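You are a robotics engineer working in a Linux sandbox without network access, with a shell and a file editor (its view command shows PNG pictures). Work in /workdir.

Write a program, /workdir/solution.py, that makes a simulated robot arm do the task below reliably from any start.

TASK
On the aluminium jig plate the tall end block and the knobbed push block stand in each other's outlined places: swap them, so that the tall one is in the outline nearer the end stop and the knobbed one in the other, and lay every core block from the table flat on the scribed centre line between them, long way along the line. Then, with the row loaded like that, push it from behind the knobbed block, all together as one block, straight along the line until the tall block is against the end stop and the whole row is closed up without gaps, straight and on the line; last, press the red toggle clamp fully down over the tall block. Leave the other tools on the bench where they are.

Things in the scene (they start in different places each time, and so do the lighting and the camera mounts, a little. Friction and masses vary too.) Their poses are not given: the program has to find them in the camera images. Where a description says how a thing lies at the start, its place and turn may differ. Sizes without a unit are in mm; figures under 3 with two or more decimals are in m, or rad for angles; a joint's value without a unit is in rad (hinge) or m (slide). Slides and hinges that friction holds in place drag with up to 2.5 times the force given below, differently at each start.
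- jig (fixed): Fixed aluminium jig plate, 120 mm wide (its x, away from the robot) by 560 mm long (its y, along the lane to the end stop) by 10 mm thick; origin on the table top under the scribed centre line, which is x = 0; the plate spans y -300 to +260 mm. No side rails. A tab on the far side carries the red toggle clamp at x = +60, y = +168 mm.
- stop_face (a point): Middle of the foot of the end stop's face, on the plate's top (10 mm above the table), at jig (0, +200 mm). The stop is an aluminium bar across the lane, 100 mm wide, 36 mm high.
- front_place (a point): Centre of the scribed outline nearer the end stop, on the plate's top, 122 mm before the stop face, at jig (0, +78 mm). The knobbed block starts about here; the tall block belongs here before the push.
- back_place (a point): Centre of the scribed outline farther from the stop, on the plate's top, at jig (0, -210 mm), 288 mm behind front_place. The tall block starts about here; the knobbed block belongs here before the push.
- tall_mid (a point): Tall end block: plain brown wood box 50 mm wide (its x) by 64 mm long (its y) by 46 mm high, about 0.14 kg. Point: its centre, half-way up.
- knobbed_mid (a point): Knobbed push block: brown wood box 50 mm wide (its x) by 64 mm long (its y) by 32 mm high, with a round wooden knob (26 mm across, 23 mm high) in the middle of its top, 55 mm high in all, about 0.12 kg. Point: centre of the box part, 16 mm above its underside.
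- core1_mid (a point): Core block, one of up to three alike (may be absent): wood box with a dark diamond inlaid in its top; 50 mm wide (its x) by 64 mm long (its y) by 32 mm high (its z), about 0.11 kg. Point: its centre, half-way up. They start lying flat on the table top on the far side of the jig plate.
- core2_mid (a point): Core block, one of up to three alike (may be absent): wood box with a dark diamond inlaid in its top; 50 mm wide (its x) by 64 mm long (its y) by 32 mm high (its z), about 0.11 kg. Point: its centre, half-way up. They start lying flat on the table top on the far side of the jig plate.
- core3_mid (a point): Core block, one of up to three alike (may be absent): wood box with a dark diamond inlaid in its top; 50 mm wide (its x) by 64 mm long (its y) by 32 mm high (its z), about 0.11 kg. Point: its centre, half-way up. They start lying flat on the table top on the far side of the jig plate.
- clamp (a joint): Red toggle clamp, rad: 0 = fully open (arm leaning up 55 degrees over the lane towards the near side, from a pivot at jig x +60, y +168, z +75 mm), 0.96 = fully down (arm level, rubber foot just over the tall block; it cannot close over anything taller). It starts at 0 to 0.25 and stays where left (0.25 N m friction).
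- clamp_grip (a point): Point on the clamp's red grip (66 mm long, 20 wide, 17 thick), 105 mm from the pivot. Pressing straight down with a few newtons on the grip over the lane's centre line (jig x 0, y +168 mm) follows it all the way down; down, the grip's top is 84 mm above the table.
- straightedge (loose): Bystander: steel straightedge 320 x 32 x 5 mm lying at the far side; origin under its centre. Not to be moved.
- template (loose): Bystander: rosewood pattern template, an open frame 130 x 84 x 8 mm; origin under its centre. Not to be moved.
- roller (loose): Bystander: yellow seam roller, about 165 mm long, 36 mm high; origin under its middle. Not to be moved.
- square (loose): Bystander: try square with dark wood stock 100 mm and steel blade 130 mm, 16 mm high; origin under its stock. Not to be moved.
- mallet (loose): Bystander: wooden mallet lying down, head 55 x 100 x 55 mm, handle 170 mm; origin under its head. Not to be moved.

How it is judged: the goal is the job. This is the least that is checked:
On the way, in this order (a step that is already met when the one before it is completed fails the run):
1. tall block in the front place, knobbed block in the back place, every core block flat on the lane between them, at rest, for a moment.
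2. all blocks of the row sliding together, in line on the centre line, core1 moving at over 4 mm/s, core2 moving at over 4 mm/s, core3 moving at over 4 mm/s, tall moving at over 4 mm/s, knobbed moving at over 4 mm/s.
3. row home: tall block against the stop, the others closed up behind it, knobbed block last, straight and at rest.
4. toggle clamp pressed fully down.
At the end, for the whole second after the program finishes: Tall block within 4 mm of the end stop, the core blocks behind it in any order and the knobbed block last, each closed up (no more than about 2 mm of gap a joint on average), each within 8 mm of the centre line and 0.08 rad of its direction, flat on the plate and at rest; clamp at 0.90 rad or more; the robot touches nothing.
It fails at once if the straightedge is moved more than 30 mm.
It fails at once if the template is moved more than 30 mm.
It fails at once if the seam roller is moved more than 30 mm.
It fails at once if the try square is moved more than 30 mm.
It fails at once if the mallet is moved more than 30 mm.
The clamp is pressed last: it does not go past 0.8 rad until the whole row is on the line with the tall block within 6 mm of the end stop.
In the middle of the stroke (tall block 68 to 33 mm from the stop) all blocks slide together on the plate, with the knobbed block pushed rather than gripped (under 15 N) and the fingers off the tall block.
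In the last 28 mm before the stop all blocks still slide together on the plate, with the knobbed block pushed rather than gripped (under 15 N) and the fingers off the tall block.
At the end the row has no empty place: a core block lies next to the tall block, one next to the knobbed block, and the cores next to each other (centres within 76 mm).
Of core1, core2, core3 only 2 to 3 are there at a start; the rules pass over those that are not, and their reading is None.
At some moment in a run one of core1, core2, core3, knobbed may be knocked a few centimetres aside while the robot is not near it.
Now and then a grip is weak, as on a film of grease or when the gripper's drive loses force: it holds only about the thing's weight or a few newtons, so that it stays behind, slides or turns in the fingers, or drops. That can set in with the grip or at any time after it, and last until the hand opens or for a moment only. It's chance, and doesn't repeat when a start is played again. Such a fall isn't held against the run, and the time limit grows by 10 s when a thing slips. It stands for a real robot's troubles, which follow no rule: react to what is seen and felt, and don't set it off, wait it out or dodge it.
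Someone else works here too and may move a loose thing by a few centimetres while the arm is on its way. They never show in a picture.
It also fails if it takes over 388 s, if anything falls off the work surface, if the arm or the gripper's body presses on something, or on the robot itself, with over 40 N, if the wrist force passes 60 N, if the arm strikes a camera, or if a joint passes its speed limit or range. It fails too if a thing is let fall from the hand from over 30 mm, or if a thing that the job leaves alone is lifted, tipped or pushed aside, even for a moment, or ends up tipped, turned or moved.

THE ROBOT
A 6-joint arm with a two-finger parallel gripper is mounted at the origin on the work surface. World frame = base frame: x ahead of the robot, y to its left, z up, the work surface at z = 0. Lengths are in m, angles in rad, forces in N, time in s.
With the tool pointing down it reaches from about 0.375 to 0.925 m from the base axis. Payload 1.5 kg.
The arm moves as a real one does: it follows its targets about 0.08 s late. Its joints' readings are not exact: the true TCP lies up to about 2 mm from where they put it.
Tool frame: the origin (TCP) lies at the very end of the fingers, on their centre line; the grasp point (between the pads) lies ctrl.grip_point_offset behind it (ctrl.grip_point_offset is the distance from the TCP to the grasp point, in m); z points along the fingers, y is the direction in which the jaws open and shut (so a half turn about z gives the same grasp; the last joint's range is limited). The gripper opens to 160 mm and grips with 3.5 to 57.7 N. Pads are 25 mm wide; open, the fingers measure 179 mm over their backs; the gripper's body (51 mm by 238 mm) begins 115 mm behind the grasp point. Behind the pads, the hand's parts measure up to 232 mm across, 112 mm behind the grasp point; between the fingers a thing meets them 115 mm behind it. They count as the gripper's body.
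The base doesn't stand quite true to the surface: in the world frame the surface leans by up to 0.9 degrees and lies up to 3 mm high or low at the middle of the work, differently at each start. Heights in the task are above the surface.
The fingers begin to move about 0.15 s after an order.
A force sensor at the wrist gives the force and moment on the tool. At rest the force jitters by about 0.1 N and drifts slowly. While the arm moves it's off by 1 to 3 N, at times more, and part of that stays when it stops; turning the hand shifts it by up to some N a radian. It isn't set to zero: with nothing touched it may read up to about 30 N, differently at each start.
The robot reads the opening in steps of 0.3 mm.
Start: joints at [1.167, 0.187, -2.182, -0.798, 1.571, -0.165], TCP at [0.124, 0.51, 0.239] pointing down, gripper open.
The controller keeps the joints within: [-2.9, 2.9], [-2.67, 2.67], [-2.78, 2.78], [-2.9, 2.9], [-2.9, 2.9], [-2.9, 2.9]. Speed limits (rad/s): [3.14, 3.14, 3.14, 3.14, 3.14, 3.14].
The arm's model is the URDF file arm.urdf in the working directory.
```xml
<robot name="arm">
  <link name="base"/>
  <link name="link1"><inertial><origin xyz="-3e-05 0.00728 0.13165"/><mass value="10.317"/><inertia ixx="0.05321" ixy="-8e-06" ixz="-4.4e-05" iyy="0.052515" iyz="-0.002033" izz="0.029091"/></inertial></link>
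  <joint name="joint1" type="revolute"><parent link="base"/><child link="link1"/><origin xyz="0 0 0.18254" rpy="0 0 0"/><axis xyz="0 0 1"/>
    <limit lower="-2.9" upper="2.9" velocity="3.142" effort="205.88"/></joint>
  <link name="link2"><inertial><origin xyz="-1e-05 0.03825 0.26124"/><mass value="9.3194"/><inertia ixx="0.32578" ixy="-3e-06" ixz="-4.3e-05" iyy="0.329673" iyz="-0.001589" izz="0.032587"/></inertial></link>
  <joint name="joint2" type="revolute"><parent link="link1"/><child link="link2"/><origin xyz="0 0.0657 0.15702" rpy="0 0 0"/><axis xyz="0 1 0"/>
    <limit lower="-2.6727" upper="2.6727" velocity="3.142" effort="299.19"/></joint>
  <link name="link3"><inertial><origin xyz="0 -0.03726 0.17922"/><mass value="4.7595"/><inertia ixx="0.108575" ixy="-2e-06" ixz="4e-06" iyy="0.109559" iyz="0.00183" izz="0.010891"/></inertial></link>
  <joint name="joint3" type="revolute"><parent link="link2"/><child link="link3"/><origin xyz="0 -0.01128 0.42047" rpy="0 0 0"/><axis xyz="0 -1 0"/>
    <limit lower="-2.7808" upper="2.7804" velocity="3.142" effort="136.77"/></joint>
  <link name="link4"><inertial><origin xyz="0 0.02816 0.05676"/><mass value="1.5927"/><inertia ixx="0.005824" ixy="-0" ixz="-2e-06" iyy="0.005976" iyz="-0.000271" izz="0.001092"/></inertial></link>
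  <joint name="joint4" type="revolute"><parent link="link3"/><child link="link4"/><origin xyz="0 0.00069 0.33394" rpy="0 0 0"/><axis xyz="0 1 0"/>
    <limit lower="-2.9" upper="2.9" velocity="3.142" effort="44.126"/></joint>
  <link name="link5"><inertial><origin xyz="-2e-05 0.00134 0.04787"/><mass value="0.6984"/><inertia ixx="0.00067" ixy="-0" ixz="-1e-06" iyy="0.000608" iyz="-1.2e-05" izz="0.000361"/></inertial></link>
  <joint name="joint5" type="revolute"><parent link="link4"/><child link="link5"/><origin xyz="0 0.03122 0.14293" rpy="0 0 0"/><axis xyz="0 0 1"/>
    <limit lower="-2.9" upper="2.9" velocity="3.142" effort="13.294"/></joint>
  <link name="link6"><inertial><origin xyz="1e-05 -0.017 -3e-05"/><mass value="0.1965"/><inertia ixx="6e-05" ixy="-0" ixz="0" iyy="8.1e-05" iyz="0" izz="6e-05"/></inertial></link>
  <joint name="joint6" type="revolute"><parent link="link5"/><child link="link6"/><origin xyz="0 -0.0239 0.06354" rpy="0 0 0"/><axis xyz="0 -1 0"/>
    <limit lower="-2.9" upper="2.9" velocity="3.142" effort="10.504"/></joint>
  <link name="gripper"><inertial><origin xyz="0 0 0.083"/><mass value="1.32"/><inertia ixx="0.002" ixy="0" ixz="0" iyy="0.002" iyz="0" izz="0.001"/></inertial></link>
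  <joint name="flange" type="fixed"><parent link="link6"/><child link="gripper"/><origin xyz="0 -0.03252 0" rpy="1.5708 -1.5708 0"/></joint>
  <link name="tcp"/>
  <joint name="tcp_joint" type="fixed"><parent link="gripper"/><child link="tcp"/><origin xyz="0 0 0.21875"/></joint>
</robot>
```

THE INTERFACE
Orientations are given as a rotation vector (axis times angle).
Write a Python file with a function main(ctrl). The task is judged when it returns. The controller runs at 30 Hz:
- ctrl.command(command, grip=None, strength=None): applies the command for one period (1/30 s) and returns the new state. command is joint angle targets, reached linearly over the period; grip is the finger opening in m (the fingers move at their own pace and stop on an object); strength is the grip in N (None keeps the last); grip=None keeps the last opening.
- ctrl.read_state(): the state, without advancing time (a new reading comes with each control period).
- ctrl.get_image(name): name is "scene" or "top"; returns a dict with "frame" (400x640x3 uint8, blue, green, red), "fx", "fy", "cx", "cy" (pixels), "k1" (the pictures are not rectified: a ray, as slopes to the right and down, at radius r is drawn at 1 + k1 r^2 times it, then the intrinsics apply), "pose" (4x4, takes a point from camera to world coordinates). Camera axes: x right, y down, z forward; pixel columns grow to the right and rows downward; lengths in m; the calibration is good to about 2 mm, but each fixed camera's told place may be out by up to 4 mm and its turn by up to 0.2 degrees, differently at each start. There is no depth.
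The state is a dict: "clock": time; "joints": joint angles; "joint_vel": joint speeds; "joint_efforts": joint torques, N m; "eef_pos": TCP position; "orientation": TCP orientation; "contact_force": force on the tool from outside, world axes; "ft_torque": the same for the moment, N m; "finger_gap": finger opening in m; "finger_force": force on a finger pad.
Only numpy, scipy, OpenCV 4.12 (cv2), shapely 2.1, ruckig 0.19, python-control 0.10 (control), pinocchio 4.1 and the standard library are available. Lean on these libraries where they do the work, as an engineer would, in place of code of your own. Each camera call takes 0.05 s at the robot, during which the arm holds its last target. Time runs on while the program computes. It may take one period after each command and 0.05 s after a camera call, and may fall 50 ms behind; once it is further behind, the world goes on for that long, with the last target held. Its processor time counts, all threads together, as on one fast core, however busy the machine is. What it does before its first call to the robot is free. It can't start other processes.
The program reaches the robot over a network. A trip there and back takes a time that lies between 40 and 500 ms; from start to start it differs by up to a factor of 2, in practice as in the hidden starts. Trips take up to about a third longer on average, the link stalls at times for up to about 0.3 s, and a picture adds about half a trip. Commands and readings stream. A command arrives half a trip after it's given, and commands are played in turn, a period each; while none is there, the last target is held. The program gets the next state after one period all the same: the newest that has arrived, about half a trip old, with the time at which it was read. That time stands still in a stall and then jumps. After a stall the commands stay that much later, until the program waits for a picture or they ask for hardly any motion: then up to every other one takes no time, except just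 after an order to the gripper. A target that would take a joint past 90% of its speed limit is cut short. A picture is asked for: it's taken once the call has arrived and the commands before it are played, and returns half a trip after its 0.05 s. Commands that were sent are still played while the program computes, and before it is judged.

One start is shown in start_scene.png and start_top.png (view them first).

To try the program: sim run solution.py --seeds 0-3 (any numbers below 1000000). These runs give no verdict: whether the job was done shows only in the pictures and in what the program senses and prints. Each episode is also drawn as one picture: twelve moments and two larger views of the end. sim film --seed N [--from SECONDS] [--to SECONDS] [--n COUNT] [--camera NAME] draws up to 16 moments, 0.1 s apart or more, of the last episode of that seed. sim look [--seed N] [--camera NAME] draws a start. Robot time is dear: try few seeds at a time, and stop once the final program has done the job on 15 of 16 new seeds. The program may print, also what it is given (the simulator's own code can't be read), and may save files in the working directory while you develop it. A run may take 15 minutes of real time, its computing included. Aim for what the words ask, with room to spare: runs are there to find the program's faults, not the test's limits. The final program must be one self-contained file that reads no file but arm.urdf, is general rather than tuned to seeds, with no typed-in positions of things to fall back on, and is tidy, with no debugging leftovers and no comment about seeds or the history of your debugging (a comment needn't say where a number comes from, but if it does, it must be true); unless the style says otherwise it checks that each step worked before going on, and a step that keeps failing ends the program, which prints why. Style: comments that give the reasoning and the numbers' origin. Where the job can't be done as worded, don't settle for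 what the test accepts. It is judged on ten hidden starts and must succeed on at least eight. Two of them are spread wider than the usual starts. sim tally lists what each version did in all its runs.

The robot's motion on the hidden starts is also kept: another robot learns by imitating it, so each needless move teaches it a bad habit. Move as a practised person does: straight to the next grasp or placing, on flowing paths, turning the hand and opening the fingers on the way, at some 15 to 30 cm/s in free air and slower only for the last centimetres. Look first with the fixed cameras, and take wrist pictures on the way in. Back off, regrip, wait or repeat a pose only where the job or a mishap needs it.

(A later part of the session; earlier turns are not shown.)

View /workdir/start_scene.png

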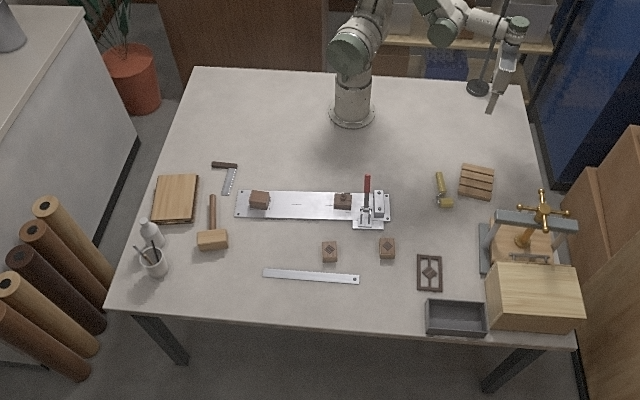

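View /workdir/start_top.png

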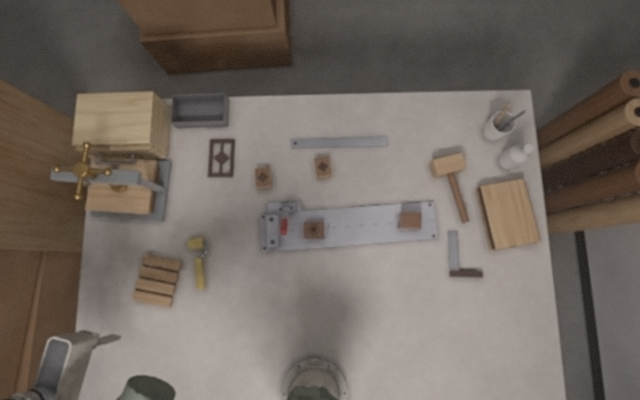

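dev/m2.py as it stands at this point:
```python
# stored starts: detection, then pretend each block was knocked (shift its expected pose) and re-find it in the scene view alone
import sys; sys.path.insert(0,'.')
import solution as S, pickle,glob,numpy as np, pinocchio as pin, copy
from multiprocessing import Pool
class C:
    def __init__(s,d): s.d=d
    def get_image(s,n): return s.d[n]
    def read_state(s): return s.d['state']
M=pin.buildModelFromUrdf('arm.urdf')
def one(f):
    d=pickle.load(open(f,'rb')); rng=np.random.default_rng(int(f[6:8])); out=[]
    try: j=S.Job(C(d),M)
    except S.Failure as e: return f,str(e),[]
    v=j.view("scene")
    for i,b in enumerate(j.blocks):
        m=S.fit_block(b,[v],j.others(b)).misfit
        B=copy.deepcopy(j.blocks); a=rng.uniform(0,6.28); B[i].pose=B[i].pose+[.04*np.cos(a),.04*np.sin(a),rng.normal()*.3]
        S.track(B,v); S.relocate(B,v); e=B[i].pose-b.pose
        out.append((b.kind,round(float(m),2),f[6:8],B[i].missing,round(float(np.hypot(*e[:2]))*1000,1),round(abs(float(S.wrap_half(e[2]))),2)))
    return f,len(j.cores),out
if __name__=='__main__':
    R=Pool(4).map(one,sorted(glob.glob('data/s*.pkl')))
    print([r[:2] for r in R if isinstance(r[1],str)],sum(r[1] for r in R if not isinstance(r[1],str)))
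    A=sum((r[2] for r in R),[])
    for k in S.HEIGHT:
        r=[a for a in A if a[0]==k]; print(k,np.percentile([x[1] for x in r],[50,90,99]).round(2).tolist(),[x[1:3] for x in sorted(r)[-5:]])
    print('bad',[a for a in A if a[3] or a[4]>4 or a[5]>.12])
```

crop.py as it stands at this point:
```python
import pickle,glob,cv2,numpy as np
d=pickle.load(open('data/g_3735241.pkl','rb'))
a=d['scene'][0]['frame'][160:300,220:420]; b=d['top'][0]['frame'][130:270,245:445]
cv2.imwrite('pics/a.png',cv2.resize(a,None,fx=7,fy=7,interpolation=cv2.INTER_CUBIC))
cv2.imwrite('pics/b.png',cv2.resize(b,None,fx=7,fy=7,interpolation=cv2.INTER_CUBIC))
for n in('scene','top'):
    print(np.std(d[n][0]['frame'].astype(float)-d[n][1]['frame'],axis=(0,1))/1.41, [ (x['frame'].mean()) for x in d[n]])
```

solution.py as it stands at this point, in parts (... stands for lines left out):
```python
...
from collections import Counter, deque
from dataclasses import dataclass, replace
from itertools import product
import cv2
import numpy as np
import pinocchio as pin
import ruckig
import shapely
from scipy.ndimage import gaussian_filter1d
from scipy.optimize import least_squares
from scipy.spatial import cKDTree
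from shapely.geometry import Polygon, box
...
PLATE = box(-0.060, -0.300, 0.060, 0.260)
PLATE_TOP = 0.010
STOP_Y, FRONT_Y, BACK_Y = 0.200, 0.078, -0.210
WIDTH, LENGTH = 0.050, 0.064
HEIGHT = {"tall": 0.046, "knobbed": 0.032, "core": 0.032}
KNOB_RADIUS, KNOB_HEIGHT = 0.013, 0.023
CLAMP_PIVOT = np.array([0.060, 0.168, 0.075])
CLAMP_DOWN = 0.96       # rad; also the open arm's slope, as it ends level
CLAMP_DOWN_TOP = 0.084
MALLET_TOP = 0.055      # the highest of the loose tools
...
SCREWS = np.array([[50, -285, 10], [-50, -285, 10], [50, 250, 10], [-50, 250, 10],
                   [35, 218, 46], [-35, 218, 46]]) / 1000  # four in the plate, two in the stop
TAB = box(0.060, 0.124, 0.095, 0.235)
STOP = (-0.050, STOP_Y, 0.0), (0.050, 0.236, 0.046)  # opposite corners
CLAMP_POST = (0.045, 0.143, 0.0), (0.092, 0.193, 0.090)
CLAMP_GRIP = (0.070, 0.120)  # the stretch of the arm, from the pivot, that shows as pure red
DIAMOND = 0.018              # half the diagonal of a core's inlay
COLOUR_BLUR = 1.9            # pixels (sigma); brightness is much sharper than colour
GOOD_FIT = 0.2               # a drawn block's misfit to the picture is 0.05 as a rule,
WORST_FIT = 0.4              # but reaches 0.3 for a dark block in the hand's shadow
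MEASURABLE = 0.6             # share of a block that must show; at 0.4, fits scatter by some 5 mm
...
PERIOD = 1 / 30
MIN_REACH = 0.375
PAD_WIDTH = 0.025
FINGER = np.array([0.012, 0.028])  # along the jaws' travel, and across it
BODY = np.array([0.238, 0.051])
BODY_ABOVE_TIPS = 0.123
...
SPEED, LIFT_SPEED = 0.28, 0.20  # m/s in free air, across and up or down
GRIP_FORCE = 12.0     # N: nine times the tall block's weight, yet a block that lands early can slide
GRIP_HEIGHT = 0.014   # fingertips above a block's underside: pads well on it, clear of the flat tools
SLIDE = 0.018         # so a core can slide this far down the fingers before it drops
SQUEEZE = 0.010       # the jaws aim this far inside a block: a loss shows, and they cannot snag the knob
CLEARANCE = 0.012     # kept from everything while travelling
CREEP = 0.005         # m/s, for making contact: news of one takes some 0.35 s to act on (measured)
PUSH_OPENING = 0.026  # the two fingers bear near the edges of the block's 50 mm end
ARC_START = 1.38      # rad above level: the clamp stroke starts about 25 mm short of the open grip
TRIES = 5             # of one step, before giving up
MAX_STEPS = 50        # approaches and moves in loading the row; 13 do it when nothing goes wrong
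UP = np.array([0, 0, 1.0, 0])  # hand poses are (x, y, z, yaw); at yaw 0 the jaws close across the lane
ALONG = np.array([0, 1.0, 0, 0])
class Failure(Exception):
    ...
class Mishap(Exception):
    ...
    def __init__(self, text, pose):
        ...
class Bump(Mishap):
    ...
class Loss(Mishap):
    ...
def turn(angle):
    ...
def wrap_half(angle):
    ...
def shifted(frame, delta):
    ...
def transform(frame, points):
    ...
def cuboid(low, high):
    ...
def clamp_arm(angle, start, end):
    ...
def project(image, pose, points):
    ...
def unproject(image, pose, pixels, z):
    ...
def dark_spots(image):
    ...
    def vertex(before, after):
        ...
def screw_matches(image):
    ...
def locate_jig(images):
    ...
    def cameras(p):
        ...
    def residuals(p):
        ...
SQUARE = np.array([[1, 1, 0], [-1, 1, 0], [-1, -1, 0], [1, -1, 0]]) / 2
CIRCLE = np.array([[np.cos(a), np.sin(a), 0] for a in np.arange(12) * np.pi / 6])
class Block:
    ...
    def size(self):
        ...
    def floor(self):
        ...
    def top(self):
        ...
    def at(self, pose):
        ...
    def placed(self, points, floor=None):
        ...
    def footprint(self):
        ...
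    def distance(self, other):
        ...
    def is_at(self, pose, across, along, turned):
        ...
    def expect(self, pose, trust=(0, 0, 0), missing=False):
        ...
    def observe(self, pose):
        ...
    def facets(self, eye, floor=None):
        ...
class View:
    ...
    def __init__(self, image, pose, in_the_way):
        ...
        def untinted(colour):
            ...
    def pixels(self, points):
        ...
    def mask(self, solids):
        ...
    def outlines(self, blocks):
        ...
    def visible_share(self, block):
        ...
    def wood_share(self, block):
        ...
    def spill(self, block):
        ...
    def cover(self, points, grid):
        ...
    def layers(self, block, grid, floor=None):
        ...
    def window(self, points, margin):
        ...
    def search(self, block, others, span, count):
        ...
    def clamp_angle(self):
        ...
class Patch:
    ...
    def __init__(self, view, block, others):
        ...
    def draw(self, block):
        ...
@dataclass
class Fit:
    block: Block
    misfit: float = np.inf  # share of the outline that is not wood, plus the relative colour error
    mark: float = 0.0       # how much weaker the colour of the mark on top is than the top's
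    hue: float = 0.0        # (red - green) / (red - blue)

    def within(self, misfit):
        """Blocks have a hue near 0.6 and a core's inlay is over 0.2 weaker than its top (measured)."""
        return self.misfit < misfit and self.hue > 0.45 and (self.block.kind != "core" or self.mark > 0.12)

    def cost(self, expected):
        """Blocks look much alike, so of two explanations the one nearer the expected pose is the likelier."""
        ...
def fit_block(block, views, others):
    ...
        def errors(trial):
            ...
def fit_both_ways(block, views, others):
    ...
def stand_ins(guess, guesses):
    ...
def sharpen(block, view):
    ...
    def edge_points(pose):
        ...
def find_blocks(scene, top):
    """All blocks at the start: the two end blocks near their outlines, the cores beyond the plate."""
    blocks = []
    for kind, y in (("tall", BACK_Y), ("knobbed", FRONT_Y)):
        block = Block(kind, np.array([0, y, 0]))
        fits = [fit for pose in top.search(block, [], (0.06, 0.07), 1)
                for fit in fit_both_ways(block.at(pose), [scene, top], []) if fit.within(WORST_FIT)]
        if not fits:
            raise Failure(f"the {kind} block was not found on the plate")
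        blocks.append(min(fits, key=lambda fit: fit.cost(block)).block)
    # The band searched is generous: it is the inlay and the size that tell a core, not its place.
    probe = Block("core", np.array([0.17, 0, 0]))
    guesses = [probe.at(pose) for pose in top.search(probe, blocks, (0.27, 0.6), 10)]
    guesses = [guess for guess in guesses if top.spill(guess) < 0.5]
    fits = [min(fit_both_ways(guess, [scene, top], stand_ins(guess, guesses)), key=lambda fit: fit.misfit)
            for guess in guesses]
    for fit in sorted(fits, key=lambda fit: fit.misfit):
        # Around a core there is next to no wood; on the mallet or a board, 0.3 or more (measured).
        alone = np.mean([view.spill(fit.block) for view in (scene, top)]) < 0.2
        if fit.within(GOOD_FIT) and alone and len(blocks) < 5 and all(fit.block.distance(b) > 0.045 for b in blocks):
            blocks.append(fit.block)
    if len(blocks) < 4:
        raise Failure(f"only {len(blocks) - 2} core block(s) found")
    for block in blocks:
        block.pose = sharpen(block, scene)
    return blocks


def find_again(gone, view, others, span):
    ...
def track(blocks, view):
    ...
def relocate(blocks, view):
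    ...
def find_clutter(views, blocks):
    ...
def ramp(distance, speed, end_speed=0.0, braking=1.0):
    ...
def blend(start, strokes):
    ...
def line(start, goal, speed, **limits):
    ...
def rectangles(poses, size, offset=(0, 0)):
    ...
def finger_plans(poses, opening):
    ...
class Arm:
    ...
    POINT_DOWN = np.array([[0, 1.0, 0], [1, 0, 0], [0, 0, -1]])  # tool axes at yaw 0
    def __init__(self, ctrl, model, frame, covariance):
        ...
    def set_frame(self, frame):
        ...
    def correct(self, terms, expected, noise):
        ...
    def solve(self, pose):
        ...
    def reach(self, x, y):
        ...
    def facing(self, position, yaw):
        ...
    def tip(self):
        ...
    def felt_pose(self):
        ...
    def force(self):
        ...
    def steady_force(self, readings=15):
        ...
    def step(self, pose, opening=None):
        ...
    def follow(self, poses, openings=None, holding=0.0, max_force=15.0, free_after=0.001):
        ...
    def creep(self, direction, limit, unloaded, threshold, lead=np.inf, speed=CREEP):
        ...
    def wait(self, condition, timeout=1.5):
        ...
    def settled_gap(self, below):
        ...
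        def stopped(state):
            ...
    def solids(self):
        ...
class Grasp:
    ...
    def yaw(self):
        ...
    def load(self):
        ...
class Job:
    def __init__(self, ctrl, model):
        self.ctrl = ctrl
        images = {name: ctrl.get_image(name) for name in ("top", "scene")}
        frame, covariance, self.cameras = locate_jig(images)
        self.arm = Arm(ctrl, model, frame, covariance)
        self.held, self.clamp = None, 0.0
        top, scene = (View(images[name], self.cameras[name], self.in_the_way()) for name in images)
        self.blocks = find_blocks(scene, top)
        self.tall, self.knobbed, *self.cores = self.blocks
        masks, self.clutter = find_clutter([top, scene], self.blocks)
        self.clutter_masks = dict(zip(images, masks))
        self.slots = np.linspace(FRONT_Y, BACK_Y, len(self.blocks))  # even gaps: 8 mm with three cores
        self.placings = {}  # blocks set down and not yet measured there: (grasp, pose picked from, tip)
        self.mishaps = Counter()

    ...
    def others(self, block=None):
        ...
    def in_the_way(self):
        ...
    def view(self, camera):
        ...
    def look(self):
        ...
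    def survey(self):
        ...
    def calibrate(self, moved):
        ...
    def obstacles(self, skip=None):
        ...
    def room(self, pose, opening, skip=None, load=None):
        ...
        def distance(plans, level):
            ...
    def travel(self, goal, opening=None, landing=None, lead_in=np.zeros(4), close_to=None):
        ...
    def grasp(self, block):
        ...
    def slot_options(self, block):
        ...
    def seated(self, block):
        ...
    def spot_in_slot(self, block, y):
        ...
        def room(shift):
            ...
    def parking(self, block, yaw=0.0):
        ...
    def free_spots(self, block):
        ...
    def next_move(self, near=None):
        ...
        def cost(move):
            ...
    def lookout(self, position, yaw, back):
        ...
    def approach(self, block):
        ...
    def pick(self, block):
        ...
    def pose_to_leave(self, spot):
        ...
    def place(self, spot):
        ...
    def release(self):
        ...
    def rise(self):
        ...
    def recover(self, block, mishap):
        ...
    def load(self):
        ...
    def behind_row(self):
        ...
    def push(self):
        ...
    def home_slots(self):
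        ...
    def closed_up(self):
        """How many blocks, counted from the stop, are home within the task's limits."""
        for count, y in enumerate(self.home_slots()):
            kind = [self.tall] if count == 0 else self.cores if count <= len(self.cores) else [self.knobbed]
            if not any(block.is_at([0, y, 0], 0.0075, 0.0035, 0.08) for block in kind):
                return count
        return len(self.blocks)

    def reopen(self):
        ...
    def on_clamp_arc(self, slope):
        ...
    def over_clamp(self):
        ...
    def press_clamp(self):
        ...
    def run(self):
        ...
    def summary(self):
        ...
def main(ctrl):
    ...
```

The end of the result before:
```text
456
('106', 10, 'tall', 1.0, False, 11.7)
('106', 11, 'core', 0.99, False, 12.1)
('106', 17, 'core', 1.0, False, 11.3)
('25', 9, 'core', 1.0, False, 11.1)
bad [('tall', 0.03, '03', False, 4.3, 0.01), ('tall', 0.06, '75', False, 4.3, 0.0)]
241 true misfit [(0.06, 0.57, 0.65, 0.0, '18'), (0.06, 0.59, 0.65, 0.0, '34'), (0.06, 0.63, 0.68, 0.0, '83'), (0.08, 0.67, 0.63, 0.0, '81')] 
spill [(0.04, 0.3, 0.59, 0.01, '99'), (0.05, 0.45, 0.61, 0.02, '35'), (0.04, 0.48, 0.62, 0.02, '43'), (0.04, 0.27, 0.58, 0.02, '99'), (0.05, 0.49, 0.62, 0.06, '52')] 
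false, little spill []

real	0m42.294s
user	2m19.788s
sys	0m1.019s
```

```bash
cd /workdir && awk 'length>120{print FILENAME": "FNR": "length}' solution.py; md5sum solution.py; sim run solution.py --seeds 206,208-211 2>&1 | tee final.log | cut -c1-260
```

```text
79a3d4379ed56f35a0775e6fad26f884  solution.py
seed 206: ran (60.44 s, 1.33 s of it while the program computed)
  peaks (forces smoothed over 0.04 s; joint_speed as a share of its limit): {'wrist_N': 16.59, 'joint_speed': 0.65}; upsets: ['core1 was moved 22 mm at 6.6 s']
  printed:
    core block: found 23 mm from where it should be
    clamp: down, seen at 1.00 rad
    done: 5 blocks home, out by at most 2.3 mm across the line, 3.2 mm along it and 0.027 rad
seed 208: ran (63.91 s, 0.89 s of it while the program computed)
  peaks (forces smoothed over 0.04 s; joint_speed as a share of its limit): {'wrist_N': 35.14, 'joint_speed': 0.66}; upsets: ['core1 knocked at 31.3 s']
  printed:
    core block: found 67 mm from where it should be
    clamp: down, seen at 0.98 rad
    done: 4 blocks home, out by at most 1.4 mm across the line, 1.5 mm along it and 0.005 rad
seed 209: ran (56.93 s, 0.95 s of it while the program computed)
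  peaks (forces smoothed over 0.04 s; joint_speed as a share of its limit): {'wrist_N': 34.72, 'joint_speed': 0.64}
  printed:
    clamp: down, seen at 0.94 rad
    done: 5 blocks home, out by at most 2.1 mm across the line, 1.2 mm along it and 0.009 rad
seed 210: ran (48.38 s, 0.72 s of it while the program computed)
  peaks (forces smoothed over 0.04 s; joint_speed as a share of its limit): {'wrist_N': 31.22, 'joint_speed': 0.66}; upsets: ['core2 was moved 23 mm at 9.5 s']
  printed:
    core block: found 21 mm from where it should be
    clamp: down, seen at 0.98 rad
    done: 4 blocks home, out by at most 2.2 mm across the line, 0.9 mm along it and 0.012 rad
seed 211: ran (62.54 s, 0.94 s of it while the program computed)
  peaks (forces smoothed over 0.04 s; joint_speed as a share of its limit): {'wrist_N': 33.54, 'joint_speed': 0.65}; upsets: ['core1 was moved 22 mm at 7.2 s', 'knobbed knocked at 28.1 s']
  printed:
    core block: found 23 mm from where it should be
    core block: it slipped out of the fingers
    knobbed block: found 34 mm from where it should be
    clamp: down, seen at 0.94 rad
    done: 4 blocks home, out by at most 0.7 mm across the line, 1.8 mm along it and 0.028 rad
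seed 206 drawn, picture: /workdir/pics/film_160_206.png
seed 208 drawn, picture: /workdir/pics/film_160_208.png
seed 209 drawn, picture: /workdir/pics/film_160_209.png
seed 210 drawn, picture: /workdir/pics/film_160_210.png
seed 211 drawn, picture: /workdir/pics/film_160_211.png
5 run
```

```bash
cd /workdir && cat > dev/ends.py <<'P'
# crops of the two end views from the film sheets
import sys,cv2,numpy as np,glob
T=[]
for s in sys.argv[1].split(','):
    f=max(glob.glob('pics/film_*_%s.png'%s),key=lambda f:int(f.split('_')[1])); I=cv2.imread(f); h=I.shape[0]
    top=I[h-450:,:600][170:330,130:450]; sc=I[h-450:,600:][150:310,130:450]
    J=cv2.resize(np.hstack([top,sc]),None,fx=1.6,fy=1.6,interpolation=cv2.INTER_CUBIC); cv2.putText(J,s,(4,22),0,.8,(0,0,255),2); T.append(J)
T+=[T[0]*0]*(len(T)%2); cv2.imwrite('pics/b.png',np.vstack([np.hstack(T[i:i+2]) for i in range(0,len(T),2)]))
P
python dev/ends.py 206,208,209,210,211,207; cp pics/b.png pics/c.png; python - <<'P'
import cv2
I=cv2.imread('/workdir/pics/film_160_206.png'); h=I.shape[0]
cv2.imwrite('/workdir/pics/a.png',cv2.resize(I[h-450:,600:][170:260,230:420],None,fx=8,fy=8,interpolation=cv2.INTER_CUBIC))
P
```

View /workdir/pics/c.png

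View /workdir/pics/a.png

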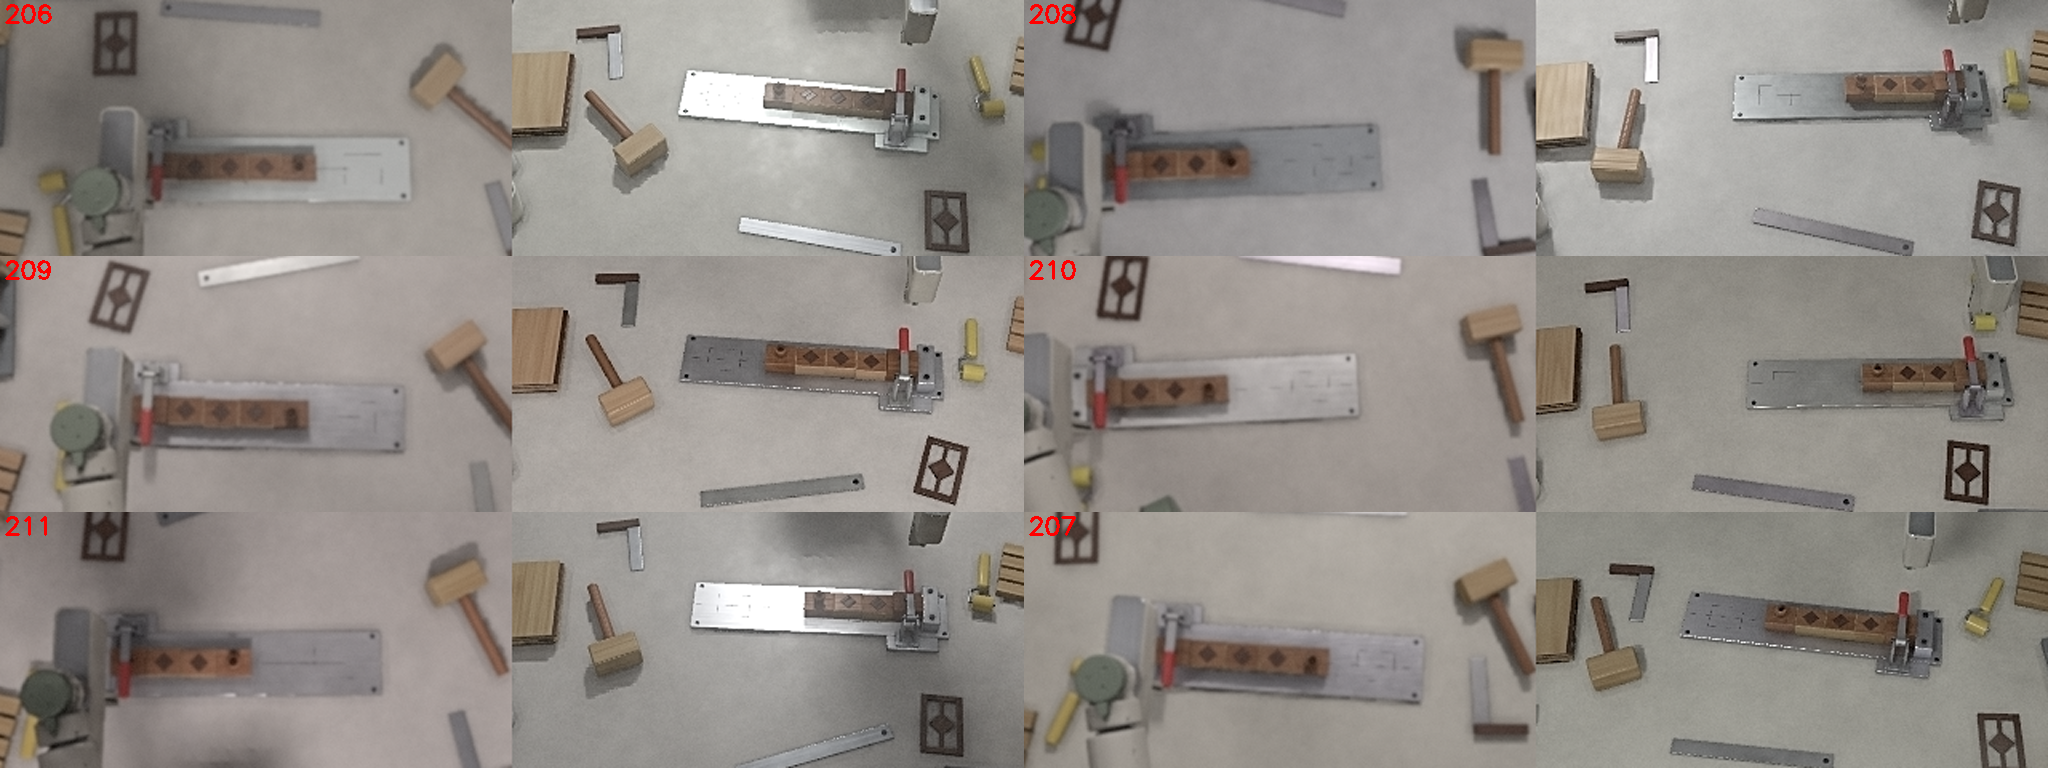

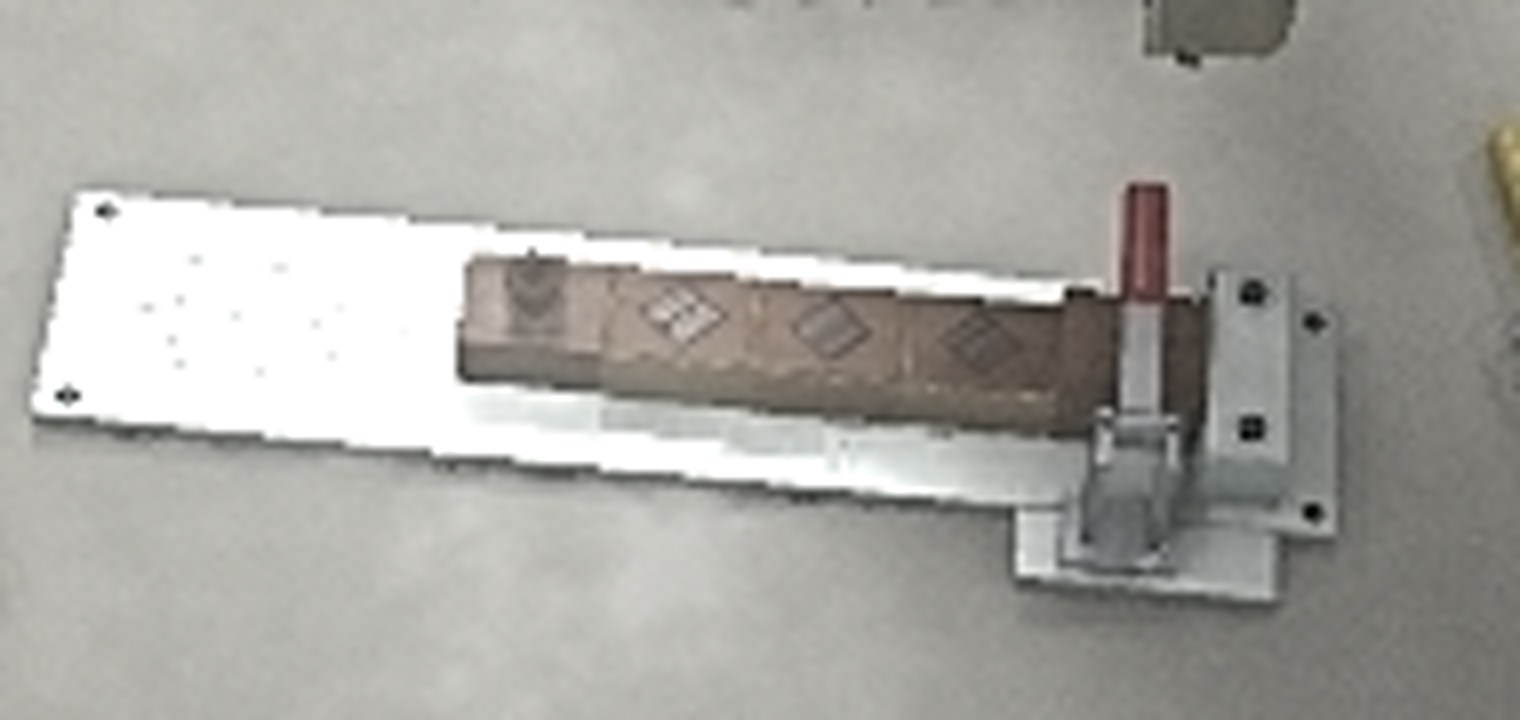

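```bash
cd /workdir && python - <<'P'
import pickle,glob,numpy as np
out=[]
for f in sorted(glob.glob('data/r[0-9]*.pkl')):
    L=pickle.load(open(f,'rb')); e=[i for i,t in L['ev'] if t=='stopped']
    if e:
        F=np.array([s[2] for s in L['steps']]); i=e[-1]; base=np.median(F[i-170:i-140,1]); out.append((round(float(base-F[i-10:i+25,1].min()),1),f[6:-4]))
print(sorted(out))
P
```

```text
[(5.8, '101'), (5.8, '31'), (6.1, '25'), (6.1, '27'), (6.2, '51'), (6.3, '11'), (6.3, '3'), (6.4, '1'), (6.6, '103'), (6.6, '105'), (6.6, '106'), (6.6, '16'), (6.6, '6'), (6.7, '26'), (6.7, '28'), (6.7, '29'), (6.7, '80'), (6.7, '81'), (6.8, '5'), (6.8, '66'), (6.8, '9'), (6.9, '0'), (6.9, '104'), (6.9, '18'), (7.0, '7'), (7.0, '75'), (7.0, '8'), (7.0, '99'), (7.1, '100'), (7.1, '102'), (7.1, '4'), (7.3, '2'), (7.3, '52'), (7.5, '24')]
```

```bash
cd /workdir && python - <<'P'
exec(open('dev/ed.py').read())
rep('''        """How many blocks, counted from the stop, are home within the task's limits."""
''','''        """How many blocks, counted from the stop, are home.

        The task allows 8 mm across, 0.08 rad, and along the lane 4 mm plus 2 mm for each joint.
        """
''')
rep("0.0075, 0.0035, 0.08) for block in kind","0.0075, 0.0035 + 0.001 * count, 0.08) for block in kind")
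rep("        if fit.within(GOOD_FIT) and alone and len(blocks) < 5 and all(fit.block.distance(b) > 0.045 for b in blocks):",
    "        if fit.within(WORST_FIT) and alone and len(blocks) < 5 and all(fit.block.distance(b) > 0.045 for b in blocks):")
rep('''    def within(self, misfit):''','''    def within(self, misfit):''')
rep('''        """Relocate''','') if 0 else None
rep('''            self.placings = {}''','') if 0 else None
rep("(grasp, pose picked from, tip)","(grasp, pose picked from, tip, yaw)")
save()
P
export OMP_NUM_THREADS=1; python dev/m2.py | sed -n '1p;$p'; awk 'length>120{print FILENAME": "FNR": "length}' solution.py; sed -n 1,82p solution.py; sed -n '/^class View/,/def pixels/p;/^def stand_ins/,/^def sharpen/p;/^def find_blocks/,/^def find_clutter/p;/^class Job/,/# ---- Free space/p' solution.py
```

```text
[] 241
bad [('tall', 0.03, '03', False, 4.3, 0.01), ('tall', 0.06, '75', False, 4.3, 0.0)]
"""Load a row of blocks on the jig, push it home and clamp it.

Everything is planned in the jig's frame (x across the lane, y along it, z up from the table),
in metres. The cameras are tied to that frame by the jig's screws, so blocks are measured
against the jig itself; the jig's place in the robot's frame is refined with each block set down.
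The program looks, does the next thing the picture calls for, and looks again, so a block that
was moved, knocked or dropped is just a block that is not yet in its place.

Numbers marked (task) come from the task's text, (measured) from pictures and readings of this
cell; the rest are design choices, explained where they stand.
"""
from collections import Counter, deque
from dataclasses import dataclass, replace
from itertools import product

import cv2
import numpy as np
import pinocchio as pin
import ruckig
import shapely
from scipy.ndimage import gaussian_filter1d
from scipy.optimize import least_squares
from scipy.spatial import cKDTree
from shapely.geometry import Polygon, box

cv2.setNumThreads(1)  # all threads' time is charged, so more of them gain nothing

# ---- The jig and the blocks (task) ----
PLATE = box(-0.060, -0.300, 0.060, 0.260)
PLATE_TOP = 0.010
STOP_Y, FRONT_Y, BACK_Y = 0.200, 0.078, -0.210
WIDTH, LENGTH = 0.050, 0.064
HEIGHT = {"tall": 0.046, "knobbed": 0.032, "core": 0.032}
KNOB_RADIUS, KNOB_HEIGHT = 0.013, 0.023
CLAMP_PIVOT = np.array([0.060, 0.168, 0.075])
CLAMP_DOWN = 0.96       # rad; also the open arm's slope, as it ends level
CLAMP_DOWN_TOP = 0.084
MALLET_TOP = 0.055      # the highest of the loose tools

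# ---- Details the task does not give (measured) ----
SCREWS = np.array([[50, -285, 10], [-50, -285, 10], [50, 250, 10], [-50, 250, 10],
                   [35, 218, 46], [-35, 218, 46]]) / 1000  # four in the plate, two in the stop
TAB = box(0.060, 0.124, 0.095, 0.235)
STOP = (-0.050, STOP_Y, 0.0), (0.050, 0.236, 0.046)  # opposite corners
CLAMP_POST = (0.045, 0.143, 0.0), (0.092, 0.193, 0.090)
CLAMP_GRIP = (0.070, 0.120)  # the stretch of the arm, from the pivot, that shows as pure red
DIAMOND = 0.018              # half the diagonal of a core's inlay
COLOUR_BLUR = 1.9            # pixels (sigma); brightness is much sharper than colour
GOOD_FIT = 0.2               # a drawn block's misfit to the picture is 0.05 as a rule,
WORST_FIT = 0.4              # but reaches 0.3 for a dark block in the hand's shadow
MEASURABLE = 0.6             # share of a block that must show; at 0.4, fits scatter by some 5 mm

# ---- The hand (task; the fingers' section is rounded up from 25 x 9.5 mm at the pads) ----
PERIOD = 1 / 30
MIN_REACH = 0.375
PAD_WIDTH = 0.025
FINGER = np.array([0.012, 0.028])  # along the jaws' travel, and across it
BODY = np.array([0.238, 0.051])
BODY_ABOVE_TIPS = 0.123

# ---- How it moves ----
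SPEED, LIFT_SPEED = 0.28, 0.20  # m/s in free air, across and up or down
GRIP_FORCE = 12.0     # N: nine times the tall block's weight, yet a block that lands early can slide
GRIP_HEIGHT = 0.014   # fingertips above a block's underside: pads well on it, clear of the flat tools
SLIDE = 0.018         # so a core can slide this far down the fingers before it drops
SQUEEZE = 0.010       # the jaws aim this far inside a block: a loss shows, and they cannot snag the knob
CLEARANCE = 0.012     # kept from everything while travelling
CREEP = 0.005         # m/s, for making contact: news of one takes some 0.35 s to act on (measured)
PUSH_OPENING = 0.026  # the two fingers bear near the edges of the block's 50 mm end
ARC_START = 1.38      # rad above level: the clamp stroke starts about 25 mm short of the open grip
TRIES = 5             # of one step, before giving up
MAX_STEPS = 50        # approaches and moves in loading the row; 13 do it when nothing goes wrong

UP = np.array([0, 0, 1.0, 0])  # hand poses are (x, y, z, yaw); at yaw 0 the jaws close across the lane
ALONG = np.array([0, 1.0, 0, 0])


class Failure(Exception):
    """A step that cannot be done or keeps failing; the text says which."""


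class Mishap(Exception):
class View:
    """One picture, reduced to what tells wood from bench.

    Table, plate and their shadows are nearly grey, glare adds grey, and the sensor's noise is
    alike in all three colours, so red minus blue shows the wood and little else.
    """

    def __init__(self, image, pose, in_the_way):
        self.image, self.pose = image, pose
        blue, green, red = cv2.split(image["frame"].astype(np.float32))
        light = cv2.GaussianBlur(blue + green + red, (0, 0), 1.0) / 3 + 5
        self.grey = np.log(green + red + 30)
        self.glare = red > 250  # clipped, so its colour is lost
        self.hidden = self.mask(in_the_way)
        plate = self.mask([cuboid((*part.bounds[:2], 0), (*part.bounds[2:], PLATE_TOP)) for part in (PLATE, TAB)])
        bench = self.mask([cuboid((-0.15, -0.35, 0), (0.25, 0.30, 0))]) & ~plate
        clear = ~(self.glare | self.hidden)
        # The plate is a little bluer than the table. In glare little of it is left, so keep wood out.
        tint = (red - blue) / light
        bench &= clear
        metal = plate & clear & (tint < np.median(tint[bench]) + 0.02)

        def untinted(colour):
            tints = [np.median(colour[area] / light[area]) for area in (metal if metal.sum() > 50 else bench, bench)]
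            return (colour - np.where(plate, *tints).astype(np.float32) * light) * ~self.glare

        self.colour, self.redness = untinted(red - blue), untinted(red - green)
        # Wood is 0.3 saturated as a rule, but only 0.04 under a sheen, which also pales the bench's
        # shadows (measured). So the threshold follows the blocks, the most saturated 3 % of the bench.
        saturation = np.minimum(self.colour / light, 0.45)
        threshold = np.clip(0.2 * np.percentile(saturation[bench | plate & clear], 97), 0.02, 0.055)
        # Its edge is where both saturation and colour have halved: a shaded side keeps only the
        # first, a top in glare only the second.
        keeps = [level > 0.5 * cv2.dilate(level, np.ones((5, 5))) for level in (saturation, self.colour)]
        self.wood = (saturation > threshold) & (keeps[0] | keeps[1])

    def pixels(self, points):
def stand_ins(guess, guesses):
    """Other guesses that can lie beside this one. Wood that nothing explains would pull its fit aside."""
    chosen = [guess]
    for other in guesses:
        if all(other.distance(block) > WIDTH for block in chosen):
            chosen.append(other)
    return chosen[1:]


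def sharpen(block, view):
def find_blocks(scene, top):
    """All blocks at the start: the two end blocks near their outlines, the cores beyond the plate."""
    blocks = []
    for kind, y in (("tall", BACK_Y), ("knobbed", FRONT_Y)):
        block = Block(kind, np.array([0, y, 0]))
        fits = [fit for pose in top.search(block, [], (0.06, 0.07), 1)
                for fit in fit_both_ways(block.at(pose), [scene, top], []) if fit.within(WORST_FIT)]
        if not fits:
            raise Failure(f"the {kind} block was not found on the plate")
        blocks.append(min(fits, key=lambda fit: fit.cost(block)).block)
    # The band searched is generous: it is the inlay and the size that tell a core, not its place.
    probe = Block("core", np.array([0.17, 0, 0]))
    guesses = [probe.at(pose) for pose in top.search(probe, blocks, (0.27, 0.6), 10)]
    guesses = [guess for guess in guesses if top.spill(guess) < 0.5]
    fits = [min(fit_both_ways(guess, [scene, top], stand_ins(guess, guesses)), key=lambda fit: fit.misfit)
            for guess in guesses]
    for fit in sorted(fits, key=lambda fit: fit.misfit):
        # Around a core there is next to no wood; on the mallet or a board, 0.3 or more (measured).
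        alone = np.mean([view.spill(fit.block) for view in (scene, top)]) < 0.2
        if fit.within(WORST_FIT) and alone and len(blocks) < 5 and all(fit.block.distance(b) > 0.045 for b in blocks):
            blocks.append(fit.block)
    if len(blocks) < 4:
        raise Failure(f"only {len(blocks) - 2} core block(s) found")
    for block in blocks:
        block.pose = sharpen(block, scene)
    return blocks


def find_again(gone, view, others, span):
    """New fits for blocks that have left their places by up to span, from wood no other block accounts for."""
    fits = {}
    while len(fits) < len(gone):
        known = others + [fit.block for fit in fits.values()]
        left = [block for block in gone if block not in fits]
        # Its old place comes first: it may only have fitted badly because a neighbour has moved.
        guesses = [(block, block.at(block.pose)) for block in left if len(gone) > 1]
        guesses += [(block, block.at(pose)) for block in left for pose in view.search(block, known, (span, span), 2)]
        company = [guess for _, guess in guesses if len(left) > 1 and view.wood_share(guess) > 0.7]
        options = [(block, fit) for block, guess in guesses
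                   for fit in fit_both_ways(guess, [view], known + stand_ins(guess, company))]
        # Be lenient for now: a neighbour that is still to be found spoils the fit.
        options = [(block, fit) for block, fit in options if fit.within(WORST_FIT + 0.15)
                   and all(fit.block.footprint().intersection(b.footprint()).area < 0.02 ** 2 for b in known)]
        if not options:
            break
        block, fit = min(options, key=lambda option: option[1].cost(option[0]))
        fits[block] = fit
    if len(fits) > 1:
        for block, fit in fits.items():
            known = others + [f.block for f in fits.values() if f is not fit]
            fits[block] = min(fit_both_ways(fit.block, [view], known), key=lambda f: f.cost(block))
    return {block: fit for block, fit in fits.items() if fit.within(WORST_FIT)}


def track(blocks, view):
    """Measure the blocks in sight, and mark those that are not where they should be as missing."""
    for block in [block for block in blocks if not block.missing]:
        block.seen, share = False, view.visible_share(block)
        if share < MEASURABLE:
            # Too little shows to measure it, but what does show must still be wood.
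            block.missing = share > 0.25 and view.wood_share(block) < 0.5
            continue
        fit = fit_block(block, [view], [b for b in blocks if b is not block and not b.missing])
        if fit.within(GOOD_FIT) and fit.block.is_at(block.pose, 0.008, 0.008, 0.15):
            block.observe(sharpen(fit.block, view))
        else:
            block.missing = True


def relocate(blocks, view):
    """Search for the missing blocks; returns (block, distance) for those found to have moved."""
    moved = []
    for span in (0.08, 0.25):  # a knock goes a few centimetres (task); a dropped block may skid further
        gone, others = [b for b in blocks if b.missing], [b for b in blocks if not b.missing]
        for block, fit in find_again(gone, view, others, span).items():
            if block.distance(fit.block) > 0.013:  # more than the calibration can be out
                moved.append((block, block.distance(fit.block)))
            block.observe(sharpen(fit.block, view))
            block.seen = view.visible_share(block) >= MEASURABLE
    return moved


def find_clutter(views, blocks):
class Job:
    def __init__(self, ctrl, model):
        self.ctrl = ctrl
        images = {name: ctrl.get_image(name) for name in ("top", "scene")}
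        frame, covariance, self.cameras = locate_jig(images)
        self.arm = Arm(ctrl, model, frame, covariance)
        self.held, self.clamp = None, 0.0
        top, scene = (View(images[name], self.cameras[name], self.in_the_way()) for name in images)
        self.blocks = find_blocks(scene, top)
        self.tall, self.knobbed, *self.cores = self.blocks
        masks, self.clutter = find_clutter([top, scene], self.blocks)
        self.clutter_masks = dict(zip(images, masks))
        self.slots = np.linspace(FRONT_Y, BACK_Y, len(self.blocks))  # even gaps: 8 mm with three cores
        self.placings = {}  # blocks set down and not yet measured there: (grasp, pose picked from, tip, yaw)
        self.mishaps = Counter()

    # ---- Looking ----

    def others(self, block=None):
        return [b for b in self.blocks if b is not block and not (self.held and b is self.held.block)]

    def in_the_way(self):
        solids = self.arm.solids() + [cuboid(*CLAMP_POST),
                                      np.r_[clamp_arm(self.clamp, 0, 0.135), clamp_arm(self.clamp + 0.25, 0, 0.135)]]
        if self.held:
            size, middle = self.held.load  # with 7 mm around it for the colours' blur
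            carried = cuboid((*middle - size / 2 - 0.007, -GRIP_HEIGHT - 0.007), (*middle + size / 2 + 0.007, 0.045))
            solids.append(carried @ turn(self.arm.pose[3]).T + self.arm.pose[:3])
        return solids

    def view(self, camera):
        image = self.ctrl.get_image(camera)
        self.arm.state = self.ctrl.read_state()
        view = View(image, self.cameras[camera], self.in_the_way())
        view.hidden |= self.clutter_masks[camera]
        return view

    def look(self):
        """The scene camera is the sharper and less often blocked; the top one helps with a missing block."""
        blocks, view = self.others(), self.view("scene")
        track(blocks, view)
        moved = relocate(blocks, view)
        self.calibrate([block for block, _ in moved])
        if any(block.missing for block in blocks):
            moved += relocate(blocks, self.view("top"))
        for block, distance in moved:
            print(f"{block.kind} block: found {1000 * distance:.0f} mm from where it should be")
        return view

    def survey(self):
        """Look; a block that cannot be found may be behind the hand, so move aside and look again."""
        view = self.look()
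        missing = [block for block in self.blocks if block.missing]
        if missing:
            y = missing[0].pose[1] - np.copysign(0.13, missing[0].pose[1])  # a knock's reach and a block's length
            self.travel(self.lookout(np.array([0, y, 0.27]), self.arm.pose[3], 0.04))
            view = self.look()
        for block in self.blocks:
            if block.missing:
                raise Failure(f"the {block.kind} block cannot be found lying flat")
        return view

    def calibrate(self, moved):
        """Compare where blocks were let go with where the camera now finds them, unless they have moved."""
        for block in [b for b in self.placings if b.seen or b.missing or b in moved]:
            grasp, origin, tip, yaw = self.placings.pop(block)
            if block.missing or block in moved:
                continue
            jaws, pads, _ = turn(yaw).T
            pads_before = turn(grasp.yaw)[:, 1]
            # The jaws centre a block; along the pads it keeps the offset it was picked with.
            self.arm.correct([(jaws, tip)], jaws[:2] @ block.pose[:2], 0.001)
            self.arm.correct([(pads, tip), (-pads_before, grasp.tip)],
                             pads[:2] @ block.pose[:2] - pads_before[:2] @ origin[:2], 0.0012)

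    # ---- Free space ----
```

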